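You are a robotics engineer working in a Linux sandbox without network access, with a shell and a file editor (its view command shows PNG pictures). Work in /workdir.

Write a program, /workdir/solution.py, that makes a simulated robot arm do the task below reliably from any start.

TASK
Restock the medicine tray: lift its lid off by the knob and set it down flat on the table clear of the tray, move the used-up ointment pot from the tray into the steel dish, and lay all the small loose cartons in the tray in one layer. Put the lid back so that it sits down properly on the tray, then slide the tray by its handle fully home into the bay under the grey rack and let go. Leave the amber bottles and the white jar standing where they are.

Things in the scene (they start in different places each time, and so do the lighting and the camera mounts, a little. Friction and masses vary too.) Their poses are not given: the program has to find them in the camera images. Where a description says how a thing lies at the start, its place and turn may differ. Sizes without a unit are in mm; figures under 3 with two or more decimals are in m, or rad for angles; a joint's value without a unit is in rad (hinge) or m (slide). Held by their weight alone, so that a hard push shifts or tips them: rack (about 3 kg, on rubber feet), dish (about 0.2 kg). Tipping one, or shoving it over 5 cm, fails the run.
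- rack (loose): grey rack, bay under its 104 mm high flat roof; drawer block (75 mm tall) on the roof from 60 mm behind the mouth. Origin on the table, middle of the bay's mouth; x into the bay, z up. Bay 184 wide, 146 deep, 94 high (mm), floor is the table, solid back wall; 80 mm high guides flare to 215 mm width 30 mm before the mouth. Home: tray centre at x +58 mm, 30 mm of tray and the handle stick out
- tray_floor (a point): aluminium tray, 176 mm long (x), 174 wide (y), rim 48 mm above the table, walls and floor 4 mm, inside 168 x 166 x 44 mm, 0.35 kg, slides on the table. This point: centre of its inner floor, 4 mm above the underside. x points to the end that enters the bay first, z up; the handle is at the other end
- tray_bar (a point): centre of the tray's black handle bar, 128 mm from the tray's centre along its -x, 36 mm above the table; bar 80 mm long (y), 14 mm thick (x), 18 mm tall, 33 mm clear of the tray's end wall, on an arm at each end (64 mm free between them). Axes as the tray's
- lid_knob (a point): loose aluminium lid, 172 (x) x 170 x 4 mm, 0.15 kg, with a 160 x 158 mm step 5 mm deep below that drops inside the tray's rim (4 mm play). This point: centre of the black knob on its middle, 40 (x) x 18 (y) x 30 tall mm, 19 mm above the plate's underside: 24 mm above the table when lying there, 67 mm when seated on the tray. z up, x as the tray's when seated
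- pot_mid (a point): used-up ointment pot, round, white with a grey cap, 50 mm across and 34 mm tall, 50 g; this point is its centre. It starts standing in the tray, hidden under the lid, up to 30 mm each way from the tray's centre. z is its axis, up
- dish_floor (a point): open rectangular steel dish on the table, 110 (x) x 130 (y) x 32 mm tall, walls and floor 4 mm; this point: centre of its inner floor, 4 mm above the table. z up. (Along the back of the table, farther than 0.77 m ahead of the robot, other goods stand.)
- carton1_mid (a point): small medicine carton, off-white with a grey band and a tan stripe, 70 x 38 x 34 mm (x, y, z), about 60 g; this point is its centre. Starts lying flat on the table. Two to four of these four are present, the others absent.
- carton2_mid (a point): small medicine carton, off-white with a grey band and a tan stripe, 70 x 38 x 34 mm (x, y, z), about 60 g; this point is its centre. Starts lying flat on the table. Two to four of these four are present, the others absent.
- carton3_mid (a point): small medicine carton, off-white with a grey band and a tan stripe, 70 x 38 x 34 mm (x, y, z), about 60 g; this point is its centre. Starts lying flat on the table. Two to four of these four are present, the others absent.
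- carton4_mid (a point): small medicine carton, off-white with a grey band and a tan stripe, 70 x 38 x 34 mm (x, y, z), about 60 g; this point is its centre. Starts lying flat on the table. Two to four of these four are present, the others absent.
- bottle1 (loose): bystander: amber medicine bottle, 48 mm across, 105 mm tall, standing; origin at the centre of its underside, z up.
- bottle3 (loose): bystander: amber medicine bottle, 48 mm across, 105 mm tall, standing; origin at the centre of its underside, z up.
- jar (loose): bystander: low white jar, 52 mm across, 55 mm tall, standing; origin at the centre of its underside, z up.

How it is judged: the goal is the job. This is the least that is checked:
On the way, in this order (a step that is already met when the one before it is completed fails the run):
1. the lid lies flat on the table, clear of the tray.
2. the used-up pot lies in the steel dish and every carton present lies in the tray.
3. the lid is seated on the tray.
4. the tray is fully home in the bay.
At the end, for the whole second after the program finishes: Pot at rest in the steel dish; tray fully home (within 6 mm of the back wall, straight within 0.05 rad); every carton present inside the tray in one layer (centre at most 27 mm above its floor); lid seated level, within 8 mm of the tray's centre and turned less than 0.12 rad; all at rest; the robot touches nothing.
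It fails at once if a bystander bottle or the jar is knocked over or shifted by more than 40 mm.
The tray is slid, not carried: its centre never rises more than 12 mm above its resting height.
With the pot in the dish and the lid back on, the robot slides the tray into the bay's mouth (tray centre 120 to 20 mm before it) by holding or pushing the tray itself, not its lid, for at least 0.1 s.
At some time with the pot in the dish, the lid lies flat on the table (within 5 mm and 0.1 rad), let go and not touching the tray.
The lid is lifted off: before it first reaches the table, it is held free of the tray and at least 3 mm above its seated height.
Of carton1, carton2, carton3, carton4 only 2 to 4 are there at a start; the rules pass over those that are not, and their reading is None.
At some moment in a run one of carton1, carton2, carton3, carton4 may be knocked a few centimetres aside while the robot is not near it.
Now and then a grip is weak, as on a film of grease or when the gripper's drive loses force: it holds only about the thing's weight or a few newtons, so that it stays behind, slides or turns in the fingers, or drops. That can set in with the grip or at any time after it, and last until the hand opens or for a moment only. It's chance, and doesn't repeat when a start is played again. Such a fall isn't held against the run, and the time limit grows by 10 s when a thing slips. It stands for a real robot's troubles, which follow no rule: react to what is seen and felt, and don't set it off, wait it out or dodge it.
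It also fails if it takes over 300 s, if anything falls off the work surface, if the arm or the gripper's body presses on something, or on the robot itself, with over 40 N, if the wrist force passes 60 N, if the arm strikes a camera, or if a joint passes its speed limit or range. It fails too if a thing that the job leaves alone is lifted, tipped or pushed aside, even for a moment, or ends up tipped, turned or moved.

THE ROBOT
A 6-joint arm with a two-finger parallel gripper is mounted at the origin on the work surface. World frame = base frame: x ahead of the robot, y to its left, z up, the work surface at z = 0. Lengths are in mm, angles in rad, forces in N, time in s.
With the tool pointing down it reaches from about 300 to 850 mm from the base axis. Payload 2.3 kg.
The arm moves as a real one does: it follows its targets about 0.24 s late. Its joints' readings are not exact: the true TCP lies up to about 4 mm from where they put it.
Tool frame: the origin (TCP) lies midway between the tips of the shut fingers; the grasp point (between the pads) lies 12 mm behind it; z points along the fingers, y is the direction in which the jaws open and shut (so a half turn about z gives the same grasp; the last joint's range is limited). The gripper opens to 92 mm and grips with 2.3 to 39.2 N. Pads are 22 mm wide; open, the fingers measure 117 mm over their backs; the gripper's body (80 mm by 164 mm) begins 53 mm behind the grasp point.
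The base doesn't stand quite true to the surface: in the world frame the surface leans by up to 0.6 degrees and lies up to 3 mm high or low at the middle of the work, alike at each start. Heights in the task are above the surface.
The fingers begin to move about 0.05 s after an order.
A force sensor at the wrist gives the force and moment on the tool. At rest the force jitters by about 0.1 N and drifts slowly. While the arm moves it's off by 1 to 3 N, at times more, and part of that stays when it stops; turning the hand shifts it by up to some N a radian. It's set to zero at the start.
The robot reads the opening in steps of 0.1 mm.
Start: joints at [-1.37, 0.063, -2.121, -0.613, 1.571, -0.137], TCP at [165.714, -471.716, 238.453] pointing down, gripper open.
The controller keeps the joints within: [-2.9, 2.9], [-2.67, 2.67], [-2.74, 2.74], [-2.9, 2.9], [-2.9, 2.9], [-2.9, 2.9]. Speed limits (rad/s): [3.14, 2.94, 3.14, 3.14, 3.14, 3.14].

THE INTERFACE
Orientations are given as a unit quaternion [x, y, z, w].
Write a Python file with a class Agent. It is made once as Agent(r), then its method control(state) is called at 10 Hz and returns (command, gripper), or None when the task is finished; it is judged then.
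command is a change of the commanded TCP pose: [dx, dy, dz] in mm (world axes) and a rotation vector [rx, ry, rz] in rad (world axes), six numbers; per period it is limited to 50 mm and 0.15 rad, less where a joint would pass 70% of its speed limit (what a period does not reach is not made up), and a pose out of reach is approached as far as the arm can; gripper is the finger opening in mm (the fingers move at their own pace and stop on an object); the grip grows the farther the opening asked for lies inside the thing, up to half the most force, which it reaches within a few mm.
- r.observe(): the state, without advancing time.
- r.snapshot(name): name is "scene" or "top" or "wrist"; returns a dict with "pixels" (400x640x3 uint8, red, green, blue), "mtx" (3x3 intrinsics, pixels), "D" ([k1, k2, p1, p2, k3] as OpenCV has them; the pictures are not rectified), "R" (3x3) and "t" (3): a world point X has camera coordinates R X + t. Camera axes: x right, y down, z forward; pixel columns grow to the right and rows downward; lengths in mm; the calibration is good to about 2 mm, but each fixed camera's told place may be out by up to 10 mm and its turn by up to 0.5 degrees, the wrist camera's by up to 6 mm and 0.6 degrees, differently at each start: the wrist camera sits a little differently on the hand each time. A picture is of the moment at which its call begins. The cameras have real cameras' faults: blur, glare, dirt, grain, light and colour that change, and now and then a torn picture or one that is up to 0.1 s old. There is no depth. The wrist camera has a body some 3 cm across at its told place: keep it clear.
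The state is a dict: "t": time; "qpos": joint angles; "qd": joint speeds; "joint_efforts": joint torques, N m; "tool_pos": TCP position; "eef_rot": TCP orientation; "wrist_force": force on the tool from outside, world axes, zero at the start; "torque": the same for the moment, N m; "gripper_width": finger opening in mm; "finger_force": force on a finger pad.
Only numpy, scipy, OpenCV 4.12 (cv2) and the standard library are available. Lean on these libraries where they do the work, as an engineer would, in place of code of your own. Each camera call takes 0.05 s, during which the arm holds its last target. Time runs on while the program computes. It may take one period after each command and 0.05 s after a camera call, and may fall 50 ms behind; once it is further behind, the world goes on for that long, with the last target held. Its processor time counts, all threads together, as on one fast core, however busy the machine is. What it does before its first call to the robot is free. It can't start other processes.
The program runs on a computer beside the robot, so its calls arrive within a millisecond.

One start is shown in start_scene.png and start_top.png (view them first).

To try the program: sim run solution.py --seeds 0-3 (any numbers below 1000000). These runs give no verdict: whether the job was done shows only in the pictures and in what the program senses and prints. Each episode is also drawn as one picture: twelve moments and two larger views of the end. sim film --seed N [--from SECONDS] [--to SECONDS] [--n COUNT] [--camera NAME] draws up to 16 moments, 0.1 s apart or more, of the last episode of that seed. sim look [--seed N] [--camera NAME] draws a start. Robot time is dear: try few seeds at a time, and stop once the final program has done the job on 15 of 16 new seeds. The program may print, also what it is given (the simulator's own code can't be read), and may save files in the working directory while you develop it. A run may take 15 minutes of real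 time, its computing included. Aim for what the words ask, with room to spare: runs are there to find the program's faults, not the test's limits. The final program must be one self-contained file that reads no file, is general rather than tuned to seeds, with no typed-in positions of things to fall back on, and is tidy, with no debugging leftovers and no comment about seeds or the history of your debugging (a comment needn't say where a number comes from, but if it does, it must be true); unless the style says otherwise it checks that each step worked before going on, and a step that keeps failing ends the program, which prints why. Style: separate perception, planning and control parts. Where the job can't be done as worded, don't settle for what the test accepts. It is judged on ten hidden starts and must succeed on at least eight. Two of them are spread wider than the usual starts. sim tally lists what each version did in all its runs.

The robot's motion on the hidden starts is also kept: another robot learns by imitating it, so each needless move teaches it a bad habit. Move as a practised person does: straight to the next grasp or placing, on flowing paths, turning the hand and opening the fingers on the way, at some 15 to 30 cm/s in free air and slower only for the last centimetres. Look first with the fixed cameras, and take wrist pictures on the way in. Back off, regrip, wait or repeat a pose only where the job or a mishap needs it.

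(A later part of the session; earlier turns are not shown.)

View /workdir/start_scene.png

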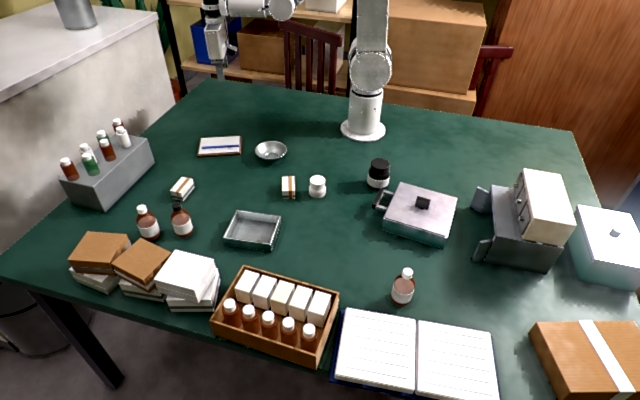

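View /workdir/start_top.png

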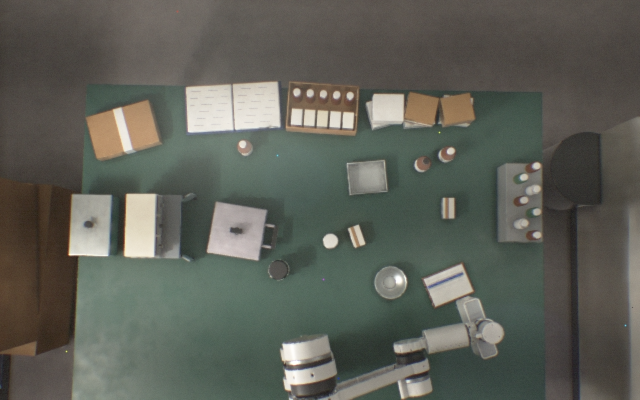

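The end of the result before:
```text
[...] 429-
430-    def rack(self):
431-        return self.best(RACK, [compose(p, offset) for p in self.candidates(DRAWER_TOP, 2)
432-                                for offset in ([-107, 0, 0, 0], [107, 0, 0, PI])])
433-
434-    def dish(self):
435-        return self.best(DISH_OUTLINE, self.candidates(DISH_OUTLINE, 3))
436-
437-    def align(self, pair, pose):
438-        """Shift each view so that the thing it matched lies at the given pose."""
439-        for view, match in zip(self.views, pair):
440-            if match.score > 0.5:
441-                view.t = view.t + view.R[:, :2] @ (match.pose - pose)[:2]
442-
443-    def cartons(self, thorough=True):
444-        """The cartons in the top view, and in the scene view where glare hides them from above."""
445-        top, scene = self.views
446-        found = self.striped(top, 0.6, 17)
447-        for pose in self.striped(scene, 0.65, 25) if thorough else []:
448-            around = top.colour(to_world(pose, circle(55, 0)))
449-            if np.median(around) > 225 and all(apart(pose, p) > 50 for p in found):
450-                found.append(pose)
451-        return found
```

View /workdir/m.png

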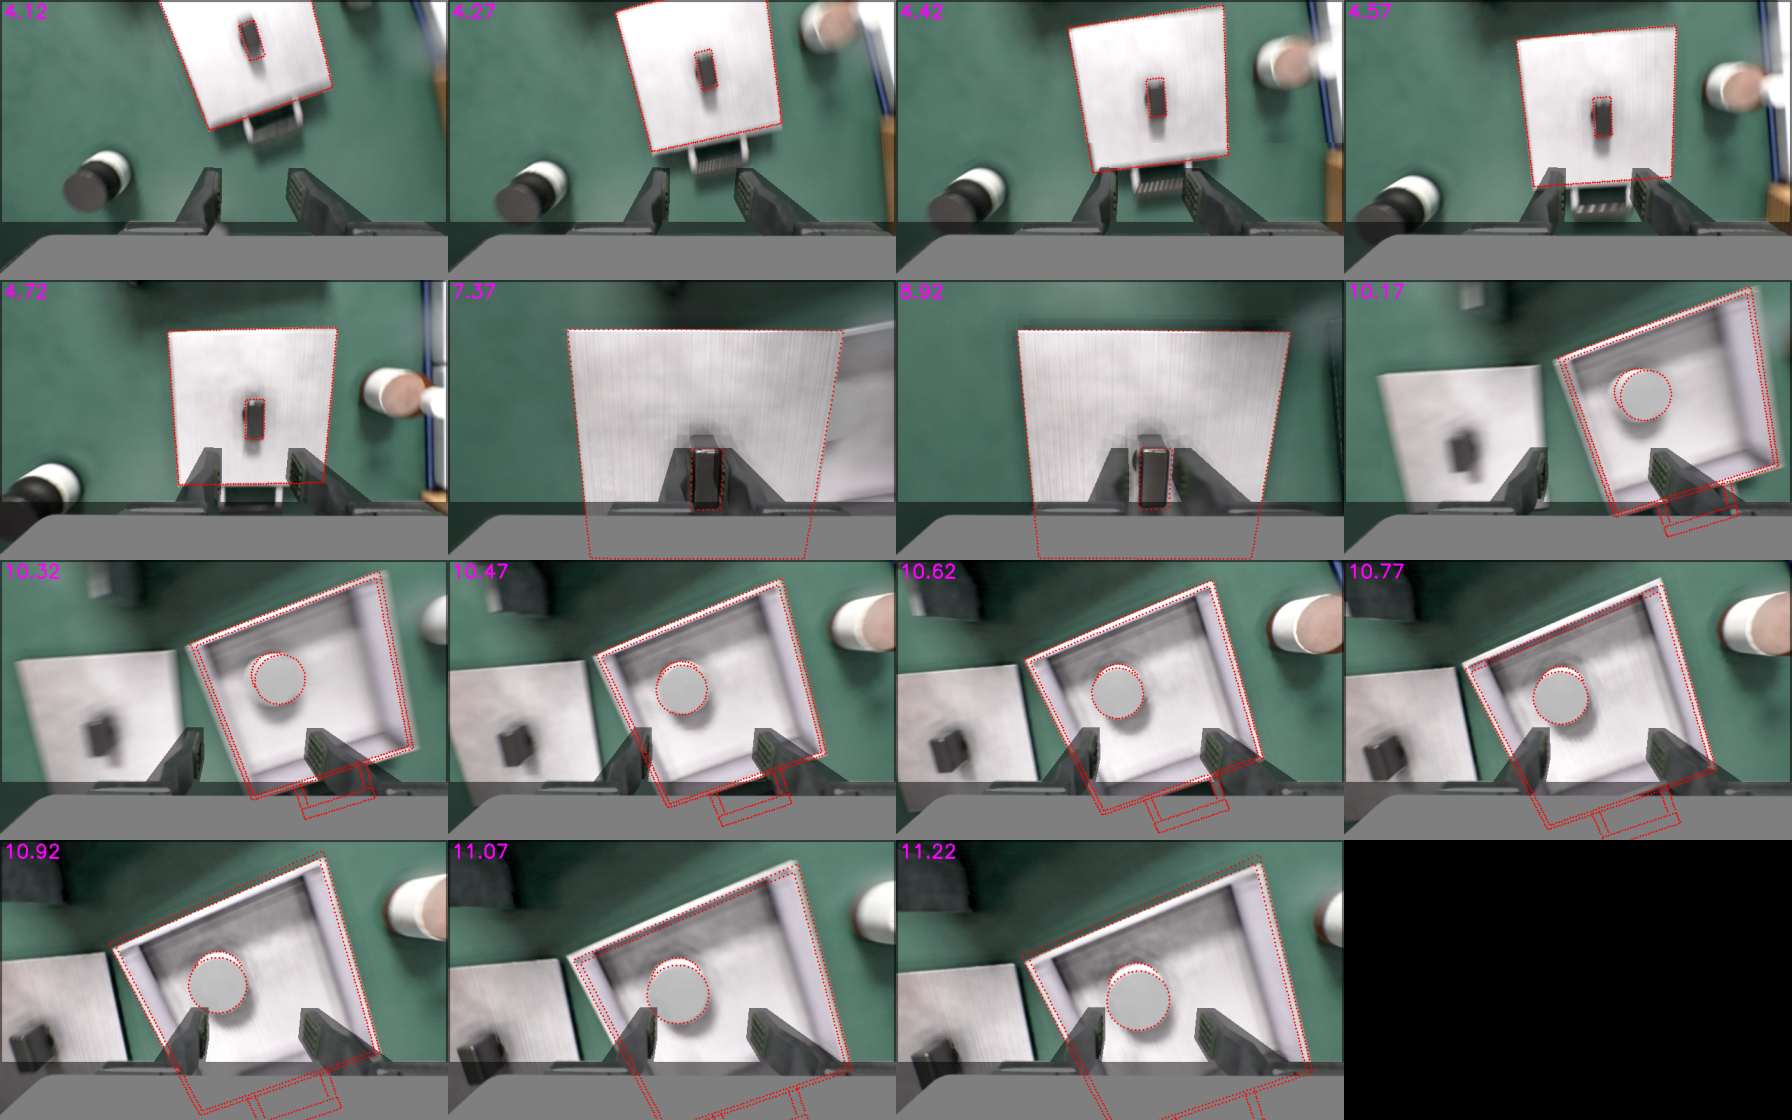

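```bash
cd /workdir && sed -n 86,340p solution.py; grep -n "^def locate" -A25 solution.py; ls -lt data/run*.pkl | head -50; cat dbg_tail.py; cat dev.py
```

```bash
cd /workdir && cat > zs.py <<'E'
from dev import *
import glob,os
np.set_printoptions(precision=1,suppress=True,linewidth=200)
for f in sorted(glob.glob('data/run*.pkl'),key=os.path.getmtime)[::-1][:26]:
    S=pickle.load(open(f,'rb'))['st']
    out=[]
    for i in range(8,len(S)-1):
        if S[i-1][4] and not S[i][4] and S[i-1][4]!='tray' and S[i-8][4]:
            def W(st):
                F=np.array(st['wrist_force']);return np.r_[F,1000*np.array(st['torque'])+np.cross([0,0,170],F)]
            b=np.median([W(S[j][0]) for j in range(i-9,i-4)],0)
            l=W(S[i][0])-b
            out.append(f"{S[i-1][4][0]}{l[2]:.1f}"+(f"(z{S[i][0]['tool_pos'][2]-surface(S[i][0]['tool_pos']):.1f} M{l[3]:.0f},{l[4]:.0f})" if S[i-1][4]=='lid' else ''))
    print(f[8:-4],*out)
E
python3 zs.py
```

```text
    d = np.abs(to_local(pose, points)) - half
    return np.linalg.norm(np.maximum(d, 0), axis=-1) + np.minimum(d.max(-1), 0)


# ======================================================================================
# Perception
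# ======================================================================================

def rectangle(length, width, z, x=0.0):
    a, b = length / 2, width / 2
    return [(x - a, -b, z), (x + a, -b, z), (x + a, b, z), (x - a, b, z), (x - a, -b, z)]


def circle(radius, z):
    return [(radius * np.cos(a), radius * np.sin(a), z) for a in np.linspace(0, 2 * PI, 49)]


def mirrored(*lines):
    return list(lines) + [[(x, -y, z) for x, y, z in line] for line in lines]


class Shape:
    """The edges of a thing, as points and tangents.

    The first polyline is the main outline; `period` is the yaw symmetry (0: round).
    `walls` are (polyline, outward normal) pairs that show from that side only.
    """

    def __init__(self, lines, period=2 * PI, walls=(), step=3.0):
        rows = []
        for line, normal in [(line, (0, 0, 0)) for line in lines] + list(walls):
            for a, b in zip(np.array(line), np.array(line[1:])):
                length = np.linalg.norm(b - a)
                n = max(1, round(length / step))
                rows += [(a + (b - a) * (i + 0.5) / n, (b - a) / length, normal) for i in range(n)]
        self.points, self.tangents, self.normals = np.array(rows).transpose(1, 0, 2)
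        self.height = max(z for _, _, z in lines[0])
        self.half = np.ptp(np.array(lines[0], float), axis=0)[:2] / 2
        self.period = period

    def facing(self, pose, eye):
        """The points and tangents on the sides that are turned to the eye."""
        shown = ((to_local(pose, eye) - self.points) * self.normals).sum(1) >= 0
        return self.points[shown], self.tangents[shown]


def block(length, width, height):
    top = rectangle(length, width, height)
    walls = [([a, (*a[:2], 0), (*b[:2], 0), b], (b[1] - a[1], a[0] - b[0], 0)) for a, b in zip(top, top[1:])]
    return Shape([top], PI, walls)


_KNOB = rectangle(40, 18, 39)
_HANDLE = [rectangle(14, 80, 45, x=-128)] + mirrored([(-90, 40, 43), (-120, 40, 43)],
                                                     [(-90, 32, 43), (-120, 32, 43)])
_MOUTH = [[(55, -104, 104), (0, -104, 104), (0, 104, 104), (55, 104, 104)]] + mirrored(
    [(-3, 93.5, 80), (-30, 107.5, 80), (-26.3, 114.6, 80), (-3, 102.5, 80)])
_POT_FOOT = circle(25, 0)
_POT_END = [(x, 17, 25 + z) for x, z, _ in _POT_FOOT[:25]]
_DRAWERS = rectangle(94, 200, 179, x=107)

LID = Shape([rectangle(172, 170, 9), _KNOB], PI)
CLOSED_TRAY = Shape([rectangle(174, 172, 50), rectangle(40, 18, 82)] + _HANDLE)
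OPEN_TRAY = Shape([rectangle(176, 174, 48), rectangle(168, 166, 48)] + _HANDLE)
TRAY_END = Shape([[(-30, -87, 48), (-88, -87, 48), (-88, 87, 48), (-30, 87, 48)]] + _HANDLE)
HANDLE = Shape(_HANDLE)
TRAY_OUTLINE = Shape([rectangle(173, 173, 50)], PI / 2)
RACK = Shape(_MOUTH + [_DRAWERS])
RACK_MOUTH = Shape(_MOUTH)
DRAWER_TOP = Shape([rectangle(94, 200, 179)], PI)
DISH_OUTLINE = Shape([rectangle(110, 130, 32)], PI)
CARTON = block(70, 38, 34)
CARTON_ON_SIDE = block(70, 34, 38)
CARTON_ON_END = block(34, 38, 70)
POT = Shape([circle(25, 34)], 0, [([a, b], a) for a, b in zip(_POT_FOOT, _POT_FOOT[1:])])
POT_ON_SIDE = Shape([_POT_END + [(-x, -y, z) for x, y, z in _POT_END] + _POT_END[:1]], PI)
BOTTLE_HEIGHT, JAR_HEIGHT, LOW_HEIGHT = 105.0, 55.0, 40.0
# Outline of the open fingers as the wrist camera sees it, in the tool frame.
FINGERS = Shape([
    [(9.6, -58.5, -57), (11.0, -59.5, -46), (8.4, -55.3, -25), (9.5, -54.7, -1), (9.5, -49.3, -1)],
    [(7.1, -46.4, -2), (-10.7, -46.4, -2), (-10.2, -46.5, -25)],
    [(8.1, -48.9, -25), (-10.7, -49.1, -25), (-11.0, -49.4, -32), (-10.7, -50.9, -38)],
    [(9.7, 59.2, -54), (11.2, 58.3, -46), (9.1, 54.3, -25), (9.4, 54.3, -1), (9.4, 48.8, -1)],
    [(-11.3, 46.1, -2), (-10.6, 46.0, -25)],
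    [(7.6, 48.8, -25), (-10.8, 48.4, -25), (-11.1, 48.8, -32), (-10.9, 49.7, -38)]], step=1.0)

Match = namedtuple("Match", "score pose shape lean", defaults=[(0.0, 0.0)])


def leaning(pose, lean, points):
    """Like to_world, for a thing that leans by a rotation vector (x, y) about its middle."""
    middle = np.array([0, 0, 20.0])
    return to_world(pose, (points - middle) @ cv2.Rodrigues(np.r_[lean, 0.0])[0].T + middle)


class View:
    """A calibrated picture."""

    def __init__(self, shot, pixels=None):
        self.K, self.D = np.array(shot["mtx"]), np.ravel(shot["D"])
        self.R, self.t = np.array(shot["R"]), np.ravel(shot["t"])
        self.pixels = np.asarray(shot["pixels"] if pixels is None else pixels, np.float32)
        self.smooth = cv2.GaussianBlur(self.pixels, (0, 0), 0.8)
        self.visible = np.zeros(self.pixels.shape[:2], np.float32)
        self.visible[3:-3, 3:-3] = 1
        slope = np.linalg.norm(np.diff(self.smooth[:, ::9], axis=0), axis=2)
        self.faint = 1.0 + 1.5 * float(np.median(slope))     # the weakest gradient that counts

    @property
    def origin(self):
        return -self.R.T @ self.t

    def project(self, points):
        p = points @ self.R.T + self.t
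        depth = np.maximum(p[..., 2], 1.0)
        x, y = np.clip(p[..., 0] / depth, -1.2, 1.2), np.clip(p[..., 1] / depth, -0.9, 0.9)
        k1, k2, p1, p2, k3 = self.D
        r = x * x + y * y
        f = 1 + r * (k1 + r * (k2 + r * k3))
        u = x * f + 2 * p1 * x * y + p2 * (r + 2 * x * x)
        v = y * f + 2 * p2 * x * y + p1 * (r + 2 * y * y)
        return np.stack([u * self.K[0, 0] + self.K[0, 2], v * self.K[1, 1] + self.K[1, 2]], -1)

    def hide(self, points):
        """Ignore the part of the picture that a convex body covers."""
        hull = cv2.convexHull(self.project(points).round().astype(np.int32))
        cv2.fillConvexPoly(self.visible, hull, 0)

    def colour(self, points):
        return sample(self.pixels, self.project(points)[None])[0]


def sample(image, uv):
    return cv2.remap(image, uv.astype(np.float32), None, cv2.INTER_LINEAR)


def search(view, shape, centre, reach, yaws, cell, count=1, spacing=25):
    """The best matches of a shape within `reach` (x, y) of `centre` (x, y, z).

    Correlates edge directions in the picture rectified onto the shape's main plane.
    """
    level = centre[2] + shape.height
    outlines, angles = [], []
    for yaw in yaws:
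        pose = [*centre[:3], yaw]
        points, tangents = shape.facing(pose, view.origin)
        lying = np.abs(tangents[:, 2]) < 0.9
        angles.append(2 * (np.arctan2(tangents[lying, 1], tangents[lying, 0]) + yaw))
        rays = to_world(pose, points[lying]) - view.origin
        flat = view.origin[:2] + rays[:, :2] * (level - view.origin[2]) / rays[:, 2:]
        outlines.append(np.round((flat - centre[:2]) / cell).astype(int))
    span = np.ceil(np.broadcast_to(reach, 2) / cell).astype(int)
    pad = np.abs(np.vstack(outlines)).max() + 2
    size = [cv2.getOptimalDFTSize(int(2 * (s + pad) + 1)) for s in span]
    axes = [centre[i] + cell * (np.arange(size[i]) - span[i] - pad) for i in (0, 1)]
    uv = view.project(np.stack(np.meshgrid(*axes, [level], indexing="ij"), -1)[:, :, 0])
    image = sample(view.smooth, uv)
    gx = cv2.Sobel(image, -1, 0, 1, scale=1 / 8)
    gy = cv2.Sobel(image, -1, 1, 0, scale=1 / 8)
    xx, yy, xy = (np.einsum("ijk,ijk->ij", a, b) for a, b in ((gx, gx), (gy, gy), (gx, gy)))
    weight = cv2.erode(sample(view.visible, uv), None) / (xx + yy + (2 * view.faint) ** 2)
    spectrum = cv2.dft(np.dstack([(xx - yy) * weight, 2 * xy * weight]))
    scores = []
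    for angle, cells in zip(angles, outlines):
        template = np.zeros((*size, 2), np.float32)
        np.add.at(template, tuple((cells + pad).T), -np.c_[np.cos(angle), np.sin(angle)] / len(angle))
        product = cv2.mulSpectrums(spectrum, cv2.dft(template), 0, conjB=True)
        scores.append(cv2.idft(product, flags=cv2.DFT_SCALE)[:2 * span[0] + 1, :2 * span[1] + 1, 0])
    scores = np.array(scores)
    best = scores.max(0)
    matches, gap = [], int(spacing / cell)
    for _ in range(count):
        i, j = np.unravel_index(best.argmax(), best.shape)
        pose = [axes[0][i + pad], axes[1][j + pad], centre[2], yaws[scores[:, i, j].argmax()]]
        matches.append(Match(float(best[i, j]), np.array(pose), shape))
        best[max(i - gap, 0):i + gap + 1, max(j - gap, 0):j + gap + 1] = -1
    return matches


def nearest_edges(view, uv, along, radius):
    """For points on a predicted outline: the offset across it to the edge, and a weight."""
    across = along[:, ::-1] * [1, -1]
    steps = np.arange(-radius - 2, radius + 3)
    line = uv[:, None] + steps[:, None] * across[:, None]
    profile = sum(sample(view.smooth, line + k * along[:, None]) for k in (-1.5, 0, 1.5)) / 3
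    slope = np.linalg.norm(profile[:, 2:] - profile[:, :-2], axis=2) / 2
    before, here, after = slope[:, :-2], slope[:, 1:-1], slope[:, 2:]
    peaks = np.where((here >= before) & (here > after), here, 0)
    pick = np.arange(len(uv)), (peaks * np.exp(-(steps[2:-2] / radius) ** 2)).argmax(1)
    bend = np.maximum(2 * here[pick] - before[pick] - after[pick], 1e-6)
    offset = steps[2:-2][pick[1]] + np.clip((after[pick] - before[pick]) / (2 * bend), -0.5, 0.5)
    seen = sample(view.visible, uv[None])[0] > 0.99
    return across, offset, seen * peaks[pick] ** 2 / (peaks[pick] ** 2 + view.faint ** 2), seen


def fit_edges(view, points, tangents, place, start, spread, radii):
    """Robust least squares of parameters so that place(parameters, points) lies on edges.

    Returns the parameters, the share of the outline in view that lies on edges, and
    the share of the outline that is in view.
    """
    x, spread = np.array(start, float), np.array(spread, float)
    for radius in radii:
        uv = view.project(place(x, points))
        along = view.project(place(x, points + tangents)) - uv
        along /= np.linalg.norm(along, axis=1, keepdims=True) + 1e-9
        across, offset, strength, seen = nearest_edges(view, uv, along, radius)
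        jacobian = np.array([((view.project(place(x + d, points)) - uv) * across).sum(1)
                             for d in np.diag(spread * 0.01)]).T * 100
        step = np.zeros(len(x))
        for scale in (radius, radius / 2, radius / 3):
            weighted = jacobian.T * strength / (1 + ((offset - jacobian @ step) / scale) ** 2)
            step = np.linalg.solve(weighted @ jacobian + 4 * np.eye(len(x)),
                                   weighted @ offset - 4 * (x - start) / spread)
        x += step * spread
    support = strength * np.exp(-((offset - jacobian @ step) / 1.5) ** 2)
    return x, float(support.sum() / max(seen.sum(), 1)), float(seen.mean())


def refine(view, shape, pose, height_spread=0.01, radii=(3, 2, 2)):
    pose, support, seen = fit_edges(view, *shape.facing(pose, view.origin), to_world, pose,
                                    [10, 10, height_spread, 0.2], radii)
    return Match(support * min(1.0, seen / 0.55), pose, shape)


def yaw_range(shape, around=0.0, spread=PI, cell=4.0):
    """Yaws to try, close enough for the shape's ends to move by about a cell."""
    if not shape.period:
        return np.zeros(1)
    spread = min(spread, shape.period / 2)
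    n = int(np.ceil(spread * shape.half.max() / (1.8 * cell)))
    return around + np.linspace(-spread, spread, 2 * n + 1)


def locate(view, shape, guess, reach, turn):
    """A thing's pose in a wrist picture, within `reach` and `turn` of a guess."""
    yaws = yaw_range(shape, guess[3], turn, 2.0)
    starts = [guess] + [m.pose for m in (search(view, shape, guess[:3], reach, yaws, 2.0, 3, 4) if reach else [])]
    matches = [refine(view, shape, start, 10.0, (5, 3, 2, 2)) for start in starts]
    return max(matches, key=lambda m: m.score + 0.04 * (m is matches[0]))


def refine_leaning(view, shape, pose, lean, radii=(14, 10, 7, 5, 3, 2, 2)):
    """Like refine, for a thing that may not lie flat."""
    x, support, seen = fit_edges(view, *shape.facing(pose, view.origin), lambda x, p: leaning(x[:4], x[4:], p),
                                 np.r_[pose, lean], [20, 20, 30, 0.3, 0.3, 0.3], radii)
    return Match(support * min(1.0, seen / 0.55), x[:4], shape, x[4:])


def at_height(view, match, z):
    """A match's pose, moved along the line of sight to a height that is known better."""
    ray = match.pose[:3] + [0, 0, match.shape.height] - view.origin
    return match.pose + np.r_[ray * (z - match.pose[2]) / ray[2], 0]


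320:def locate(view, shape, guess, reach, turn):
321-    """A thing's pose in a wrist picture, within `reach` and `turn` of a guess."""
322-    yaws = yaw_range(shape, guess[3], turn, 2.0)
323-    starts = [guess] + [m.pose for m in (search(view, shape, guess[:3], reach, yaws, 2.0, 3, 4) if reach else [])]
324-    matches = [refine(view, shape, start, 10.0, (5, 3, 2, 2)) for start in starts]
325-    return max(matches, key=lambda m: m.score + 0.04 * (m is matches[0]))
326-
327-
328-def refine_leaning(view, shape, pose, lean, radii=(14, 10, 7, 5, 3, 2, 2)):
329-    """Like refine, for a thing that may not lie flat."""
330-    x, support, seen = fit_edges(view, *shape.facing(pose, view.origin), lambda x, p: leaning(x[:4], x[4:], p),
331-                                 np.r_[pose, lean], [20, 20, 30, 0.3, 0.3, 0.3], radii)
332-    return Match(support * min(1.0, seen / 0.55), x[:4], shape, x[4:])
333-
334-
335-def at_height(view, match, z):
336-    """A match's pose, moved along the line of sight to a height that is known better."""
337-    ray = match.pose[:3] + [0, 0, match.shape.height] - view.origin
338-    return match.pose + np.r_[ray * (z - match.pose[2]) / ray[2], 0]
339-
340-
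341-class WristMount:
342-    """Corrects the wrist camera's told pose from where the fingers show in its pictures."""
343-
344-    def __init__(self):
345-        self.fits = []
-rw-r--r-- 1 agent agent 2822970 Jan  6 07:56 data/run2007.pkl
-rw-r--r-- 1 agent agent 2674241 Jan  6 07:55 data/run2004.pkl
-rw-r--r-- 1 agent agent 1641174 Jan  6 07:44 data/run1001.pkl
-rw-r--r-- 1 agent agent 1398414 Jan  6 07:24 data/run1.pkl
-rw-r--r-- 1 agent agent 3538340 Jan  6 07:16 data/run22.pkl
-rw-r--r-- 1 agent agent 3420883 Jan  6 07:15 data/run16.pkl
-rw-r--r-- 1 agent agent 3410345 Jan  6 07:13 data/run10.pkl
-rw-r--r-- 1 agent agent 2933991 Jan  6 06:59 data/run7.pkl
-rw-r--r-- 1 agent agent 3704880 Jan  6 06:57 data/run9.pkl
-rw-r--r-- 1 agent agent 2607121 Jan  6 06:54 data/run12.pkl
-rw-r--r-- 1 agent agent 2821428 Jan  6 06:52 data/run11.pkl
-rw-r--r-- 1 agent agent 3068246 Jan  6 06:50 data/run6.pkl
-rw-r--r-- 1 agent agent 2112676 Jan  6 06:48 data/run3.pkl
-rw-r--r-- 1 agent agent 2383203 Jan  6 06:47 data/run2.pkl
-rw-r--r-- 1 agent agent 4001852 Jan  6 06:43 data/run8.pkl
-rw-r--r-- 1 agent agent 3699219 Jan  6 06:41 data/run5.pkl
-rw-r--r-- 1 agent agent 3787755 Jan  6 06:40 data/run0.pkl

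import pickle as _pk, time as _tm
np.set_printoptions(precision=2,suppress=True,linewidth=200)
_A=Agent; _L=dict(st=[],loc=[],pics=[],ev=[]); _loc=locate
def locate(view,shape,guess,reach,turn):
    m=_loc(view,shape,guess,reach,turn)
    n=[k for k,v in globals().items() if v is shape][0]
    _L['loc'].append((len(_L['pics'])-1,n,np.array(guess),reach,m.score,m.pose.copy(),at_height(view,m,guess[2])))
    return m
class Agent(_A):
    def wrist_view(s):
        v=super().wrist_view(); _L['pics'].append((s.arm.state['t'],s.arm.pose,dict(pixels=cv2.imencode('.jpg',v.pixels.astype('u1'),[1,92])[1],mtx=v.K,D=v.D,R=v.R,t=v.t),cv2.imencode('.png',v.visible.astype('u1'))[1])); return v
    def control(s,st):
        t=_tm.process_time()
        try: c=super().control(st)
        except Exception:
            import traceback; print(traceback.format_exc()); c=None
        if c is not None: c=fault(s,c)
        _L['st'].append((st,s.arm.sent.copy(),s.arm.opening,_tm.process_time()-t,s.held and s.held.name))
        if c is None:
            w=s.world
            print('packed',[relative(w.tray.pose,t.pose)[[0,1,3]] for t in w.packed],'lid',relative(w.tray.pose,w.lid.pose),'tray',relative(w.rack,w.tray.pose))
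            _pk.dump(_L,open('data/run.pkl','wb'))
        return c
def fault(s,c): return c
_fc=World.follow_cartons
def _f(w,S,h):
    C=w.cartons+w.packed;b=[c.pose.copy() for c in C];_fc(w,S,h)
    for c,p in zip(C,b):
        if apart(c.pose,p)>0: print('MOVED',c in w.packed,p,c.pose)
    if len(w.cartons+w.packed)>len(C): print('NEW',w.cartons[-1].pose)
World.follow_cartons=_f
_sp=_A.spot
def _s(s,t,*a):
    r=yield from _sp(s,t,*a); print('  spot',t.name,r,t.pose,t.shapes.index(t.shape),t.level); return r
Agent.spot=_s
_co=_A.close_on
def _c(s,t,g):
    room=clearance(to_world(s.arm.pose,hand_points(g.opening)),s.world.solids(t))
    if room<6: print('  tight',t.name,room,g)
    yield from _co(s,t,g)
Agent.close_on=_c
from tools import *
import glob,time
for f in sorted(glob.glob('src/*.py')): exec(compile(open(f).read(),f,'exec'))
def draw(im,view,shape,pose,col=(255,0,0),k=1):
    for u in view.project(to_world(pose,shape.points)): 
        u=(u+.5)*k
        if 0<=u[0]<im.shape[1] and 0<=u[1]<im.shape[0]: im[int(u[1]),int(u[0])]=col
def mosaic(I,n,f='m.png'):
    I=list(I)+[I[0]*0]*(-len(I)%n);cv2.imwrite(f,np.vstack([np.hstack(I[i:i+n]) for i in range(0,len(I),n)])[...,::-1])
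```

```text
2007 l0.4(z19.4 M-34,-83) p0.2 c-0.3 c0.3 c-0.1 c0.3 l3.2(z62.5 M-219,-137)
2004 l0.5(z19.4 M-49,59) p0.3 c0.3 c-0.0 c-0.0 c-0.1 l-0.3(z62.5 M14,-79)
1001 l0.4(z19.3 M-21,-37) p-0.3 l9.9(z66.2 M-3,-5) l0.0(z19.8 M38,-144) l0.4(z62.8 M65,50) l0.6(z19.8 M20,-3)
1 l-0.1(z19.5 M92,30) p0.1 c0.2 c-0.4
22 l-0.3(z19.2 M-27,4) p0.4 c2.5 c6.0 c32.3 c0.8 c-0.1 c0.4 l1.4(z84.6 M-26,52) l10.6(z61.0 M-270,-150)
16 l0.4(z19.3 M-86,27) p0.6 p0.5 c0.3 c0.3 c-0.6 l2.7(z143.1 M-18,-79) l0.6(z62.9 M-27,-77)
10 l0.3(z19.2 M27,-74) p0.9 p-0.2 c0.5 c0.4 c1.4 c-0.1 c-0.2 l2.6(z142.7 M-31,203) l0.2(z62.6 M6,4)
7 l-0.0(z105.8 M-45,120) l0.7(z19.7 M35,-30) p0.6 p0.2 c0.7 c-0.1 c1.2 c0.5 l0.1(z62.8 M-40,89)
9 l2.6(z140.0 M103,-70) l10.1(z29.5 M-29,303) l-0.3(z19.5 M-10,18) p0.2 p0.0 c1.2 c-0.1 c22.3 c-0.0 c0.6 c0.6 l0.2(z63.2 M-51,50)
12 l-0.2(z19.4 M-29,-26) p-0.2 c0.1 c0.1 c0.2 l-0.3(z62.8 M-10,19)
11 l0.3(z19.6 M-34,11) p0.2 c-0.2 c-0.0 c0.3 c-0.1 l-0.2(z62.7 M41,12)
6 l0.2(z19.3 M27,-0) p0.1 c0.6 c0.4 c-1.1 l-0.4(z63.1 M-5,61)
3 l0.3(z19.6 M31,-37) p-0.2 c0.3 c0.5 l0.1(z63.0 M28,59)
2 l0.1(z19.8 M-6,-30) p0.0 c0.3 c-0.2 c0.3 l-0.6(z62.7 M-129,-39)
8 l0.1(z18.1 M54,6) p-0.5 c0.3 c0.0 c0.2 c0.3 l-0.4(z62.2 M79,-147)
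5 l-0.7(z18.6 M47,-3) p0.5 c-0.1 c-0.2 l0.0(z62.1 M-27,56)
0 l-0.1(z19.3 M-12,55) p0.5 c-0.1 c0.4 c0.4 l0.1(z62.3 M-33,-23)
```

```bash
cd /workdir && cat > zs2.py <<'E'
from dev import *
import glob,os
np.set_printoptions(precision=1,suppress=True,linewidth=250)
OUTER=Shape([rectangle(176,174,48)]+_HANDLE)
def getview(L,i):
    t,h,c,vis=L['pics'][i];c=dict(c);c['pixels']=cv2.imdecode(c['pixels'],1);v=View(c);v.visible=(cv2.imdecode(vis,0)>0).astype('f4');return v
for f in sorted(glob.glob('data/run*.pkl'),key=os.path.getmtime)[::-1]:
    L=pickle.load(open(f,'rb'))
    print(f[8:-4],'lid dz',[f"{L['pics'][i][0]:.0f}s:{p[2]-g[2]:.1f}" for i,n,g,r,sc,p,q in L['loc'] if n=='LID' and r==0])
    T=[q for i,n,g,r,sc,p,q in L['loc'] if n=='CLOSED_TRAY']
    R=[(i,g,sc,q) for i,n,g,r,sc,p,q in L['loc'] if n=='OPEN_TRAY' and r==12]
    g=R[0][1]
    print('   closed',[to_local(g,q[:2]) for q in T])
    for i,_,sc,q in R:
        v=getview(L,i)
        seen=(sample(v.visible,v.project(to_world(q,slab((0,80),48,8)+[-86,0,0]))[None])>.99).mean()
        m=locate(v,OPEN_TRAY,g,12,.03)
        M=[refine(v,OPEN_TRAY,compose(m.pose,[a,b,0,0]),2.,(2,2)) for a,b in((0,0),(4,0),(-4,0),(0,4),(0,-4))]
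        b=max(M,key=lambda m:m.score)
        print(f'   {sc:.2f} near{seen:.2f}',to_local(g,q[:2]),f' | {b.score:.2f}',to_local(g,at_height(v,b,g[2])[:2]))
E
python3 zs2.py; sim film --seed 2006 --from 26 --to 29 --n 12 --camera wrist
```

```text
picture: /workdir/pics/part_8_2006.png
Traceback (most recent call last):
  File "/workdir/zs2.py", line 4, in <module>
    OUTER=Shape([rectangle(176,174,48)]+_HANDLE)
                                        ^^^^^^^
NameError: name '_HANDLE' is not defined. Did you mean: 'HANDLE'?
```

```bash
cd /workdir && sed -i '/^OUTER/d' zs2.py && python3 zs2.py
```

View /workdir/pics/part_8_2006.png

```text
2007 lid dz ['7s:0.7', '9s:1.2', '57s:1.2', '60s:1.7']
   closed [array([-4. ,  0.8]), array([-1.7,  0.8])]
   0.57 near0.33 [-1.7  0.4]  | 0.56 [-6.8  0.3]
   0.49 near0.33 [-1.6  0.5]  | 0.50 [-1.7 -3.5]
   0.54 near0.19 [-2.2 -1.3]  | 0.56 [-2.2 -5.3]
   0.69 near0.14 [-2.   1.2]  | 0.76 [2.2 1.2]
   0.78 near0.00 [-8.   1.2]  | 0.78 [-8.   1.2]
   0.69 near0.00 [2.2 1.1]  | 0.70 [2.3 1.1]
   0.56 near0.00 [-5.3 -1.5]  | 0.56 [-5.3 -1.5]
   0.61 near0.00 [2.8 1.1]  | 0.61 [2.8 1.1]
2004 lid dz ['8s:-0.3', '9s:-0.6', '54s:-0.3', '56s:-0.5']
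   closed [array([-0.9,  0.8]), array([-3.6,  0.8])]
   0.39 near0.00 [0.  4.9]  | 0.39 [0.2 4.9]
   0.41 near0.00 [ 2.3 -6.1]  | 0.42 [  2.8 -10.7]
   0.51 near0.00 [-3.2  0.4]  | 0.51 [-3.2  0.4]
   0.56 near0.00 [-1.6  0.9]  | 0.55 [-1.6  0.9]
   0.60 near0.00 [-2.2  1.2]  | 0.61 [-2.2  1.2]
   0.56 near0.00 [-2.3  0.9]  | 0.55 [-2.2  0.9]
   0.62 near0.00 [-2.   0.4]  | 0.62 [-1.9  0.4]
1001 lid dz ['7s:0.6', '9s:0.5', '20s:0.3', '27s:0.3', '28s:0.5', '34s:0.3', '36s:2.5', '43s:0.4', '44s:0.5']
   closed []
   0.69 near1.00 [-4.2  0.9]  | 0.68 [-4.3  1. ]
   0.71 near0.81 [1.1 0.8]  | 0.72 [1.2 0.8]
   0.68 near0.67 [-1.6  0.8]  | 0.69 [-1.7  0.8]
   0.63 near0.71 [-0.3  0.7]  | 0.64 [-0.4  0.7]
   0.70 near0.00 [0.6 0.8]  | 0.71 [0.7 0.8]
   0.58 near0.00 [6.5 1. ]  | 0.54 [-1.1  1.2]
   0.65 near0.00 [5.5 1.1]  | 0.65 [5.5 1.1]
1 lid dz ['7s:-0.1', '9s:1.9']
   closed []
   0.55 near0.00 [-1.4  7.5]  | 0.55 [1.3 4.9]
   0.62 near0.00 [1.9 3.9]  | 0.63 [2.1 3.8]
   0.63 near0.00 [-1.4  5.1]  | 0.63 [2.6 1.1]
   0.57 near0.00 [-0.8 -0.8]  | 0.59 [-0.8 -4.9]
   0.68 near0.00 [-0.5  1.3]  | 0.68 [-0.5  1.3]
   0.64 near0.00 [-1.5  1.9]  | 0.60 [ 1.1 -0.7]
   0.65 near0.00 [ 1.3 -0.5]  | 0.64 [ 1.3 -0.5]
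   0.55 near0.00 [ 0.  -1.4]  | 0.57 [-0.3  3.3]
   0.65 near0.00 [-1.9  1.7]  | 0.65 [-1.9  1.7]
   0.78 near0.00 [-1.2  1.7]  | 0.78 [-1.2  1.7]
22 lid dz ['7s:0.1', '9s:-0.1']
   closed [array([ 5. , -0.6]), array([ 2.4, -0.7]), array([ 4.3, -0.2])]
   0.61 near1.00 [0.1 0.6]  | 0.61 [-4.1  0.5]
   0.69 near0.71 [-2.4  0.3]  | 0.69 [-2.4  0.3]
   0.67 near0.67 [-4.4  0.2]  | 0.67 [-4.4  0.2]
   0.64 near0.00 [-2.4 -0.1]  | 0.68 [-6.1 -0.1]
   0.75 near0.00 [1.9 0.2]  | 0.74 [1.9 0.1]
   0.73 near0.00 [1.6 0.4]  | 0.72 [1.6 0.4]
16 lid dz ['8s:1.2', '9s:0.9', '56s:0.8', '58s:1.6']
   closed [array([1.2, 0. ]), array([5.1, 0. ]), array([3.2, 0. ])]
   0.39 near0.00 [7.4 1.4]  | 0.41 [7.6 5.5]
   0.43 near0.00 [ 0.1 -0.1]  | 0.43 [ 0.3 -0.1]
   0.44 near0.00 [-1.7  1.7]  | 0.46 [-1.2 -3. ]
   0.53 near0.00 [-2.6  0.1]  | 0.53 [-2.6  0.1]
   0.70 near0.00 [ 3.1 -0.2]  | 0.71 [ 3.1 -0.2]
   0.76 near0.00 [ 3.4 -0.1]  | 0.76 [ 3.4 -0.1]
   0.63 near0.00 [-1.8 -0.6]  | 0.64 [-1.8 -0.6]
   0.67 near0.00 [ 2.8 -0.2]  | 0.67 [ 2.7 -0.2]
   0.83 near0.00 [ 3.5 -0.2]  | 0.83 [ 3.5 -0.2]
   0.56 near1.00 [ 2.4 -0.3]  | 0.57 [ 2.4 -0.4]
   0.51 near1.00 [ 1.2 -1.1]  | 0.51 [ 1.3 -1.1]
   0.57 near1.00 [ 1.2 -0.7]  | 0.57 [ 1.  -0.7]
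   0.60 near0.81 [ 1.6 -0.4]  | 0.60 [ 1.6 -0.4]
   0.67 near0.67 [ 2.9 -0.3]  | 0.67 [ 2.9 -0.3]
   0.68 near0.57 [ 2.6 -0.2]  | 0.70 [-1.5 -0.2]
10 lid dz ['8s:0.7', '9s:0.6', '71s:0.6', '73s:1.6']
   closed [array([ 4.8, -1.4]), array([ 3.4, -1.7])]
   0.46 near0.00 [-1.2  0.3]  | 0.52 [2.8 0.4]
   0.47 near0.00 [-1.1 -0.7]  | 0.53 [-1.3 -4.9]
   0.46 near0.00 [ 5.6 -3.1]  | 0.47 [ 5.6 -3.1]
   0.72 near0.00 [-0.9 -1. ]  | 0.72 [-0.9 -1. ]
   0.66 near0.00 [-1.2 -1.1]  | 0.67 [ 2.8 -1.1]
   0.58 near0.00 [-2.1 -1.7]  | 0.58 [ 2.2 -1.7]
   0.57 near1.00 [-0.7 -1.2]  | 0.57 [-0.7 -1.2]
   0.53 near1.00 [ 2.3 -1.8]  | 0.53 [-2.  -1.7]
   0.54 near1.00 [ 9.1 -1.6]  | 0.59 [-2.2 -1.5]
   0.60 near1.00 [ 8.  -1.4]  | 0.63 [-1.8 -1.3]
   0.68 near0.67 [ 6.6 -1.3]  | 0.69 [-0.5 -1.2]
   0.72 near0.67 [ 5.7 -1.3]  | 0.72 [ 5.7 -1.3]
7 lid dz ['13s:0.1', '15s:0.3', '63s:-0.1', '64s:1.1']
   closed [array([-0.7,  0.8]), array([3. , 0.7]), array([5.3, 0.9])]
   0.57 near0.00 [2.7 0.5]  | 0.57 [3.1 0.3]
   0.51 near0.00 [-2.   0.7]  | 0.53 [-2.1  0.7]
   0.51 near0.00 [-0.7 -2.2]  | 0.54 [ 2.6 -2.3]
   0.50 near0.00 [-3.2  0.6]  | 0.53 [-7.1  0.6]
   0.78 near0.00 [2.4 0.7]  | 0.79 [2.5 0.7]
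   0.76 near0.00 [2.4 0.8]  | 0.76 [2.5 0.8]
9 lid dz ['18s:0.7', '20s:0.9', '80s:0.9', '82s:2.5']
   closed [array([-0.1, -7.8]), array([-2.3, -7.7])]
   0.37 near0.00 [-1.4 -7.7]  | 0.48 [-0.2 -6.7]
   0.54 near0.00 [-1.6 -8.5]  | 0.58 [-2.  -8.9]
   0.39 near0.00 [-2.  -6.4]  | 0.46 [ -6.7 -10.1]
   0.47 near0.00 [ -5.5 -11.6]  | 0.46 [ -5.5 -11.8]
   0.57 near0.00 [-1.1 -7.7]  | 0.59 [ 3.1 -7.9]
   0.39 near0.00 [  3.6 -10.5]  | 0.49 [ 3.8 -7.5]
   0.41 near0.00 [-6.9 15. ]  | 0.45 [-10.8  15.2]
12 lid dz ['7s:1.4', '9s:1.3', '45s:1.4', '46s:1.6']
   closed [array([ 1.1, -1.3]), array([-1.4, -1.6])]
   0.55 near0.00 [-0.3  0.6]  | 0.53 [0.3 1. ]
   0.51 near0.00 [ 0.8 -0.6]  | 0.54 [-2.4 -0.4]
   0.47 near0.00 [-1.6  1.3]  | 0.48 [-1.7  1.4]
   0.53 near0.00 [-1.5 -0. ]  | 0.53 [-1.5 -0. ]
   0.70 near0.00 [-1.  -0.4]  | 0.70 [-1.  -0.4]
   0.65 near0.00 [-1.2 -0.4]  | 0.65 [-1.2 -0.4]
   0.53 near0.00 [-0.5 -0.2]  | 0.53 [-0.5 -0.3]
   0.60 near0.00 [-0.5 -0.4]  | 0.60 [-0.5 -0.4]
   0.66 near0.00 [-0.9 -0.5]  | 0.65 [-0.9 -0.5]
11 lid dz ['8s:1.1', '9s:1.0', '54s:1.1', '55s:2.6']
   closed [array([1.9, 0.4]), array([0.8, 0.5])]
   0.51 near0.00 [2.3 4.4]  | 0.51 [2.3 4.4]
   0.47 near0.00 [-0.4 -4.3]  | 0.50 [-4.6 -4.2]
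   0.55 near0.00 [-1.4  0.2]  | 0.57 [-1.4  0.2]
   0.58 near0.00 [-0.7  0.8]  | 0.59 [-0.7  0.9]
   0.63 near0.00 [0.  0.6]  | 0.63 [0.1 0.6]
   0.69 near0.00 [0.2 0.5]  | 0.69 [0.2 0.5]
6 lid dz ['8s:-0.0', '9s:0.2', '46s:0.3', '47s:1.5']
   closed [array([-0. ,  0.3]), array([-2.7,  0.4])]
   0.43 near0.71 [-6.7 -5.3]  | 0.43 [-6.6 -5.3]
   0.48 near0.67 [-7.5 -4.3]  | 0.48 [-7.6 -4.3]
   0.45 near0.67 [-1.  -1.8]  | 0.57 [-6.2 -1.8]
   0.70 near0.00 [-2.2 -0.3]  | 0.70 [-2.2 -0.3]
   0.69 near0.00 [-2.2 -0.2]  | 0.69 [-2.2 -0.2]
   0.68 near0.00 [-2.2 -0.2]  | 0.68 [-2.2 -0.2]
   0.58 near0.00 [-2.  -0.5]  | 0.59 [-2.  -0.5]
   0.43 near0.00 [-0.2  1.3]  | 0.47 [3.8 1.2]
   0.49 near0.00 [-1.4  0.2]  | 0.49 [-1.4  0.2]
3 lid dz ['8s:0.6', '10s:0.5', '38s:0.1', '39s:1.4']
   closed [array([ 3.3, -0.1]), array([ 0.3, -0.3])]
   0.60 near0.00 [1.9 5.1]  | 0.59 [2.2 5.3]
   0.53 near0.00 [3.  0.8]  | 0.57 [-2.  1.]
   0.53 near0.00 [-0.6 -2. ]  | 0.54 [-4.5 -2.1]
   0.63 near0.00 [1.6 0.9]  | 0.63 [1.6 0.9]
   0.80 near0.00 [2.1 0.3]  | 0.80 [2.1 0.3]
   0.63 near0.00 [-2.6 -0.3]  | 0.64 [2.7 0.9]
2 lid dz ['11s:0.9', '13s:0.9', '50s:0.8', '51s:2.5']
   closed [array([-5.5,  0.6]), array([-2.9,  0.5])]
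   0.46 near0.00 [-2.5  5.7]  | 0.45 [-3.1  5.1]
   0.58 near0.00 [-2.3 -3.5]  | 0.60 [-7.5 -3.5]
   0.58 near0.00 [-5.6 -4. ]  | 0.50 [-2.1 -2. ]
   0.56 near0.00 [-2.3  0.9]  | 0.56 [-2.3  1. ]
   0.70 near0.00 [-8.2 -0.2]  | 0.70 [-8.1 -0.2]
   0.69 near0.00 [-2.2  0.8]  | 0.69 [-2.2  0.8]
8 lid dz ['11s:-0.4', '60s:-0.2']
   closed [array([1.8, 0.5]), array([-7.9,  0.7]), array([-5.8,  0.7]), array([-5.2,  0.9]), array([-3.9,  1. ]), array([-2.4,  1.1]), array([-2.2,  1.1])]
   0.53 near0.00 [ 0.1 -0. ]  | 0.54 [-0.2 -0.3]
   0.59 near0.00 [-0.8 -3.2]  | 0.58 [-0.7 -3.2]
   0.44 near0.00 [-1.  -1.9]  | 0.54 [ 0.4 -6.2]
   0.52 near0.00 [-1.6 -2.1]  | 0.51 [-2.2  2.3]
   0.68 near0.00 [-2.1  1. ]  | 0.69 [-2.1  1. ]
   0.69 near0.00 [-1.7  0.9]  | 0.69 [-1.8  0.9]
   0.67 near0.00 [-2.1  0.8]  | 0.67 [-2.1  0.8]
5 lid dz ['10s:1.1', '41s:3.5']
   closed [array([-4., -1.]), array([-3.8, -0.9]), array([-2.9, -1.1]), array([-1.3, -1.1]), array([ 1.1, -1.3]), array([ 2.6, -1.4]), array([ 2.7, -1.6])]
   0.52 near0.00 [-5.6 -4.2]  | 0.52 [-5.5 -4.2]
   0.52 near0.00 [-4.9 -0.6]  | 0.47 [1.2 0.1]
   0.49 near0.00 [-1.1  1.6]  | 0.48 [-1.3  1.5]
   0.54 near0.00 [-1.4 -0. ]  | 0.54 [-1.4 -0. ]
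   0.65 near0.00 [-0.8 -0.6]  | 0.65 [-0.8 -0.6]
   0.60 near0.00 [-1.1 -0.9]  | 0.60 [-1.1 -0.9]
   0.61 near0.00 [-0.3 -0.1]  | 0.63 [-0.3 -0. ]
   0.59 near0.00 [-1.  -0.9]  | 0.60 [-1.4 -1.2]
   0.63 near0.00 [-1.1 -1.1]  | 0.63 [-1.1 -1.1]
   0.58 near0.00 [-1.3 -1.4]  | 0.59 [-1.3 -1.4]
   0.59 near0.00 [-1.2 -1.5]  | 0.58 [-1.2 -1.4]
   0.56 near0.05 [-1.1 -1.6]  | 0.56 [-1.2 -1.6]
   0.56 near0.10 [-1.2 -1.7]  | 0.55 [-1.1 -1.7]
   0.54 near0.14 [-0.6 -1.5]  | 0.55 [-0.6 -1.5]
   0.62 near0.19 [-0.2 -1.1]  | 0.62 [-0.2 -1.1]
   0.62 near0.24 [-0.1 -1. ]  | 0.62 [-0.1 -1. ]
   0.63 near0.24 [-0.  -1.1]  | 0.62 [-0.  -1.1]
   0.68 near0.29 [-0.1 -1.3]  | 0.68 [-0.1 -1.3]
   0.69 near0.29 [-0.1 -1.6]  | 0.69 [-0.1 -1.6]
   0.69 near0.29 [-0.1 -1.7]  | 0.69 [-0.1 -1.7]
0 lid dz ['9s:0.6', '51s:0.5']
   closed [array([ 1.8, -1.1]), array([-4.8, -1.1]), array([-3.4, -1.3]), array([-2.4, -1.4]), array([-0.6, -1.5]), array([ 0.7, -1.6]), array([ 1. , -1.8])]
   0.52 near0.00 [-0.6  0.2]  | 0.57 [-0.7  0.5]
   0.47 near0.00 [ 0.6 -0.7]  | 0.52 [ 0.5 -5. ]
   0.51 near0.00 [-3.9 -0.7]  | 0.51 [-3.9 -0.7]
   0.52 near0.00 [-2.2 -0.5]  | 0.52 [-2.2 -0.5]
   0.56 near0.00 [-0.9 -0.3]  | 0.56 [-0.9 -0.3]
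   0.52 near0.00 [-1.  -0.6]  | 0.51 [-1.  -0.6]
   0.43 near0.00 [-1.  -0.8]  | 0.43 [-1.  -0.8]
   0.40 near0.00 [-0.6 -0.7]  | 0.41 [-4.8 -0.8]
   0.42 near0.00 [-9.4 -0.7]  | 0.43 [-9.3 -0.8]
   0.34 near0.14 [-0.4 -1.1]  | 0.35 [-0.5  2.5]
   0.34 near0.29 [-0.7 -1.8]  | 0.35 [-0.7 -1.9]
   0.32 near0.43 [-0.7 -1.9]  | 0.34 [-0.6  2. ]
   0.33 near0.52 [-0.7 -1.8]  | 0.45 [  5.3 -11.7]
   0.54 near0.52 [ -0.7 -13.5]  | 0.54 [ -0.7 -13.5]
   0.51 near0.67 [-0.6 -2.1]  | 0.52 [-0.6 -2.1]
   0.60 near0.67 [-0.6 -2.1]  | 0.59 [-0.6 -2.1]
   0.62 near0.71 [-0.6 -2.2]  | 0.61 [-0.6 -2.2]
```

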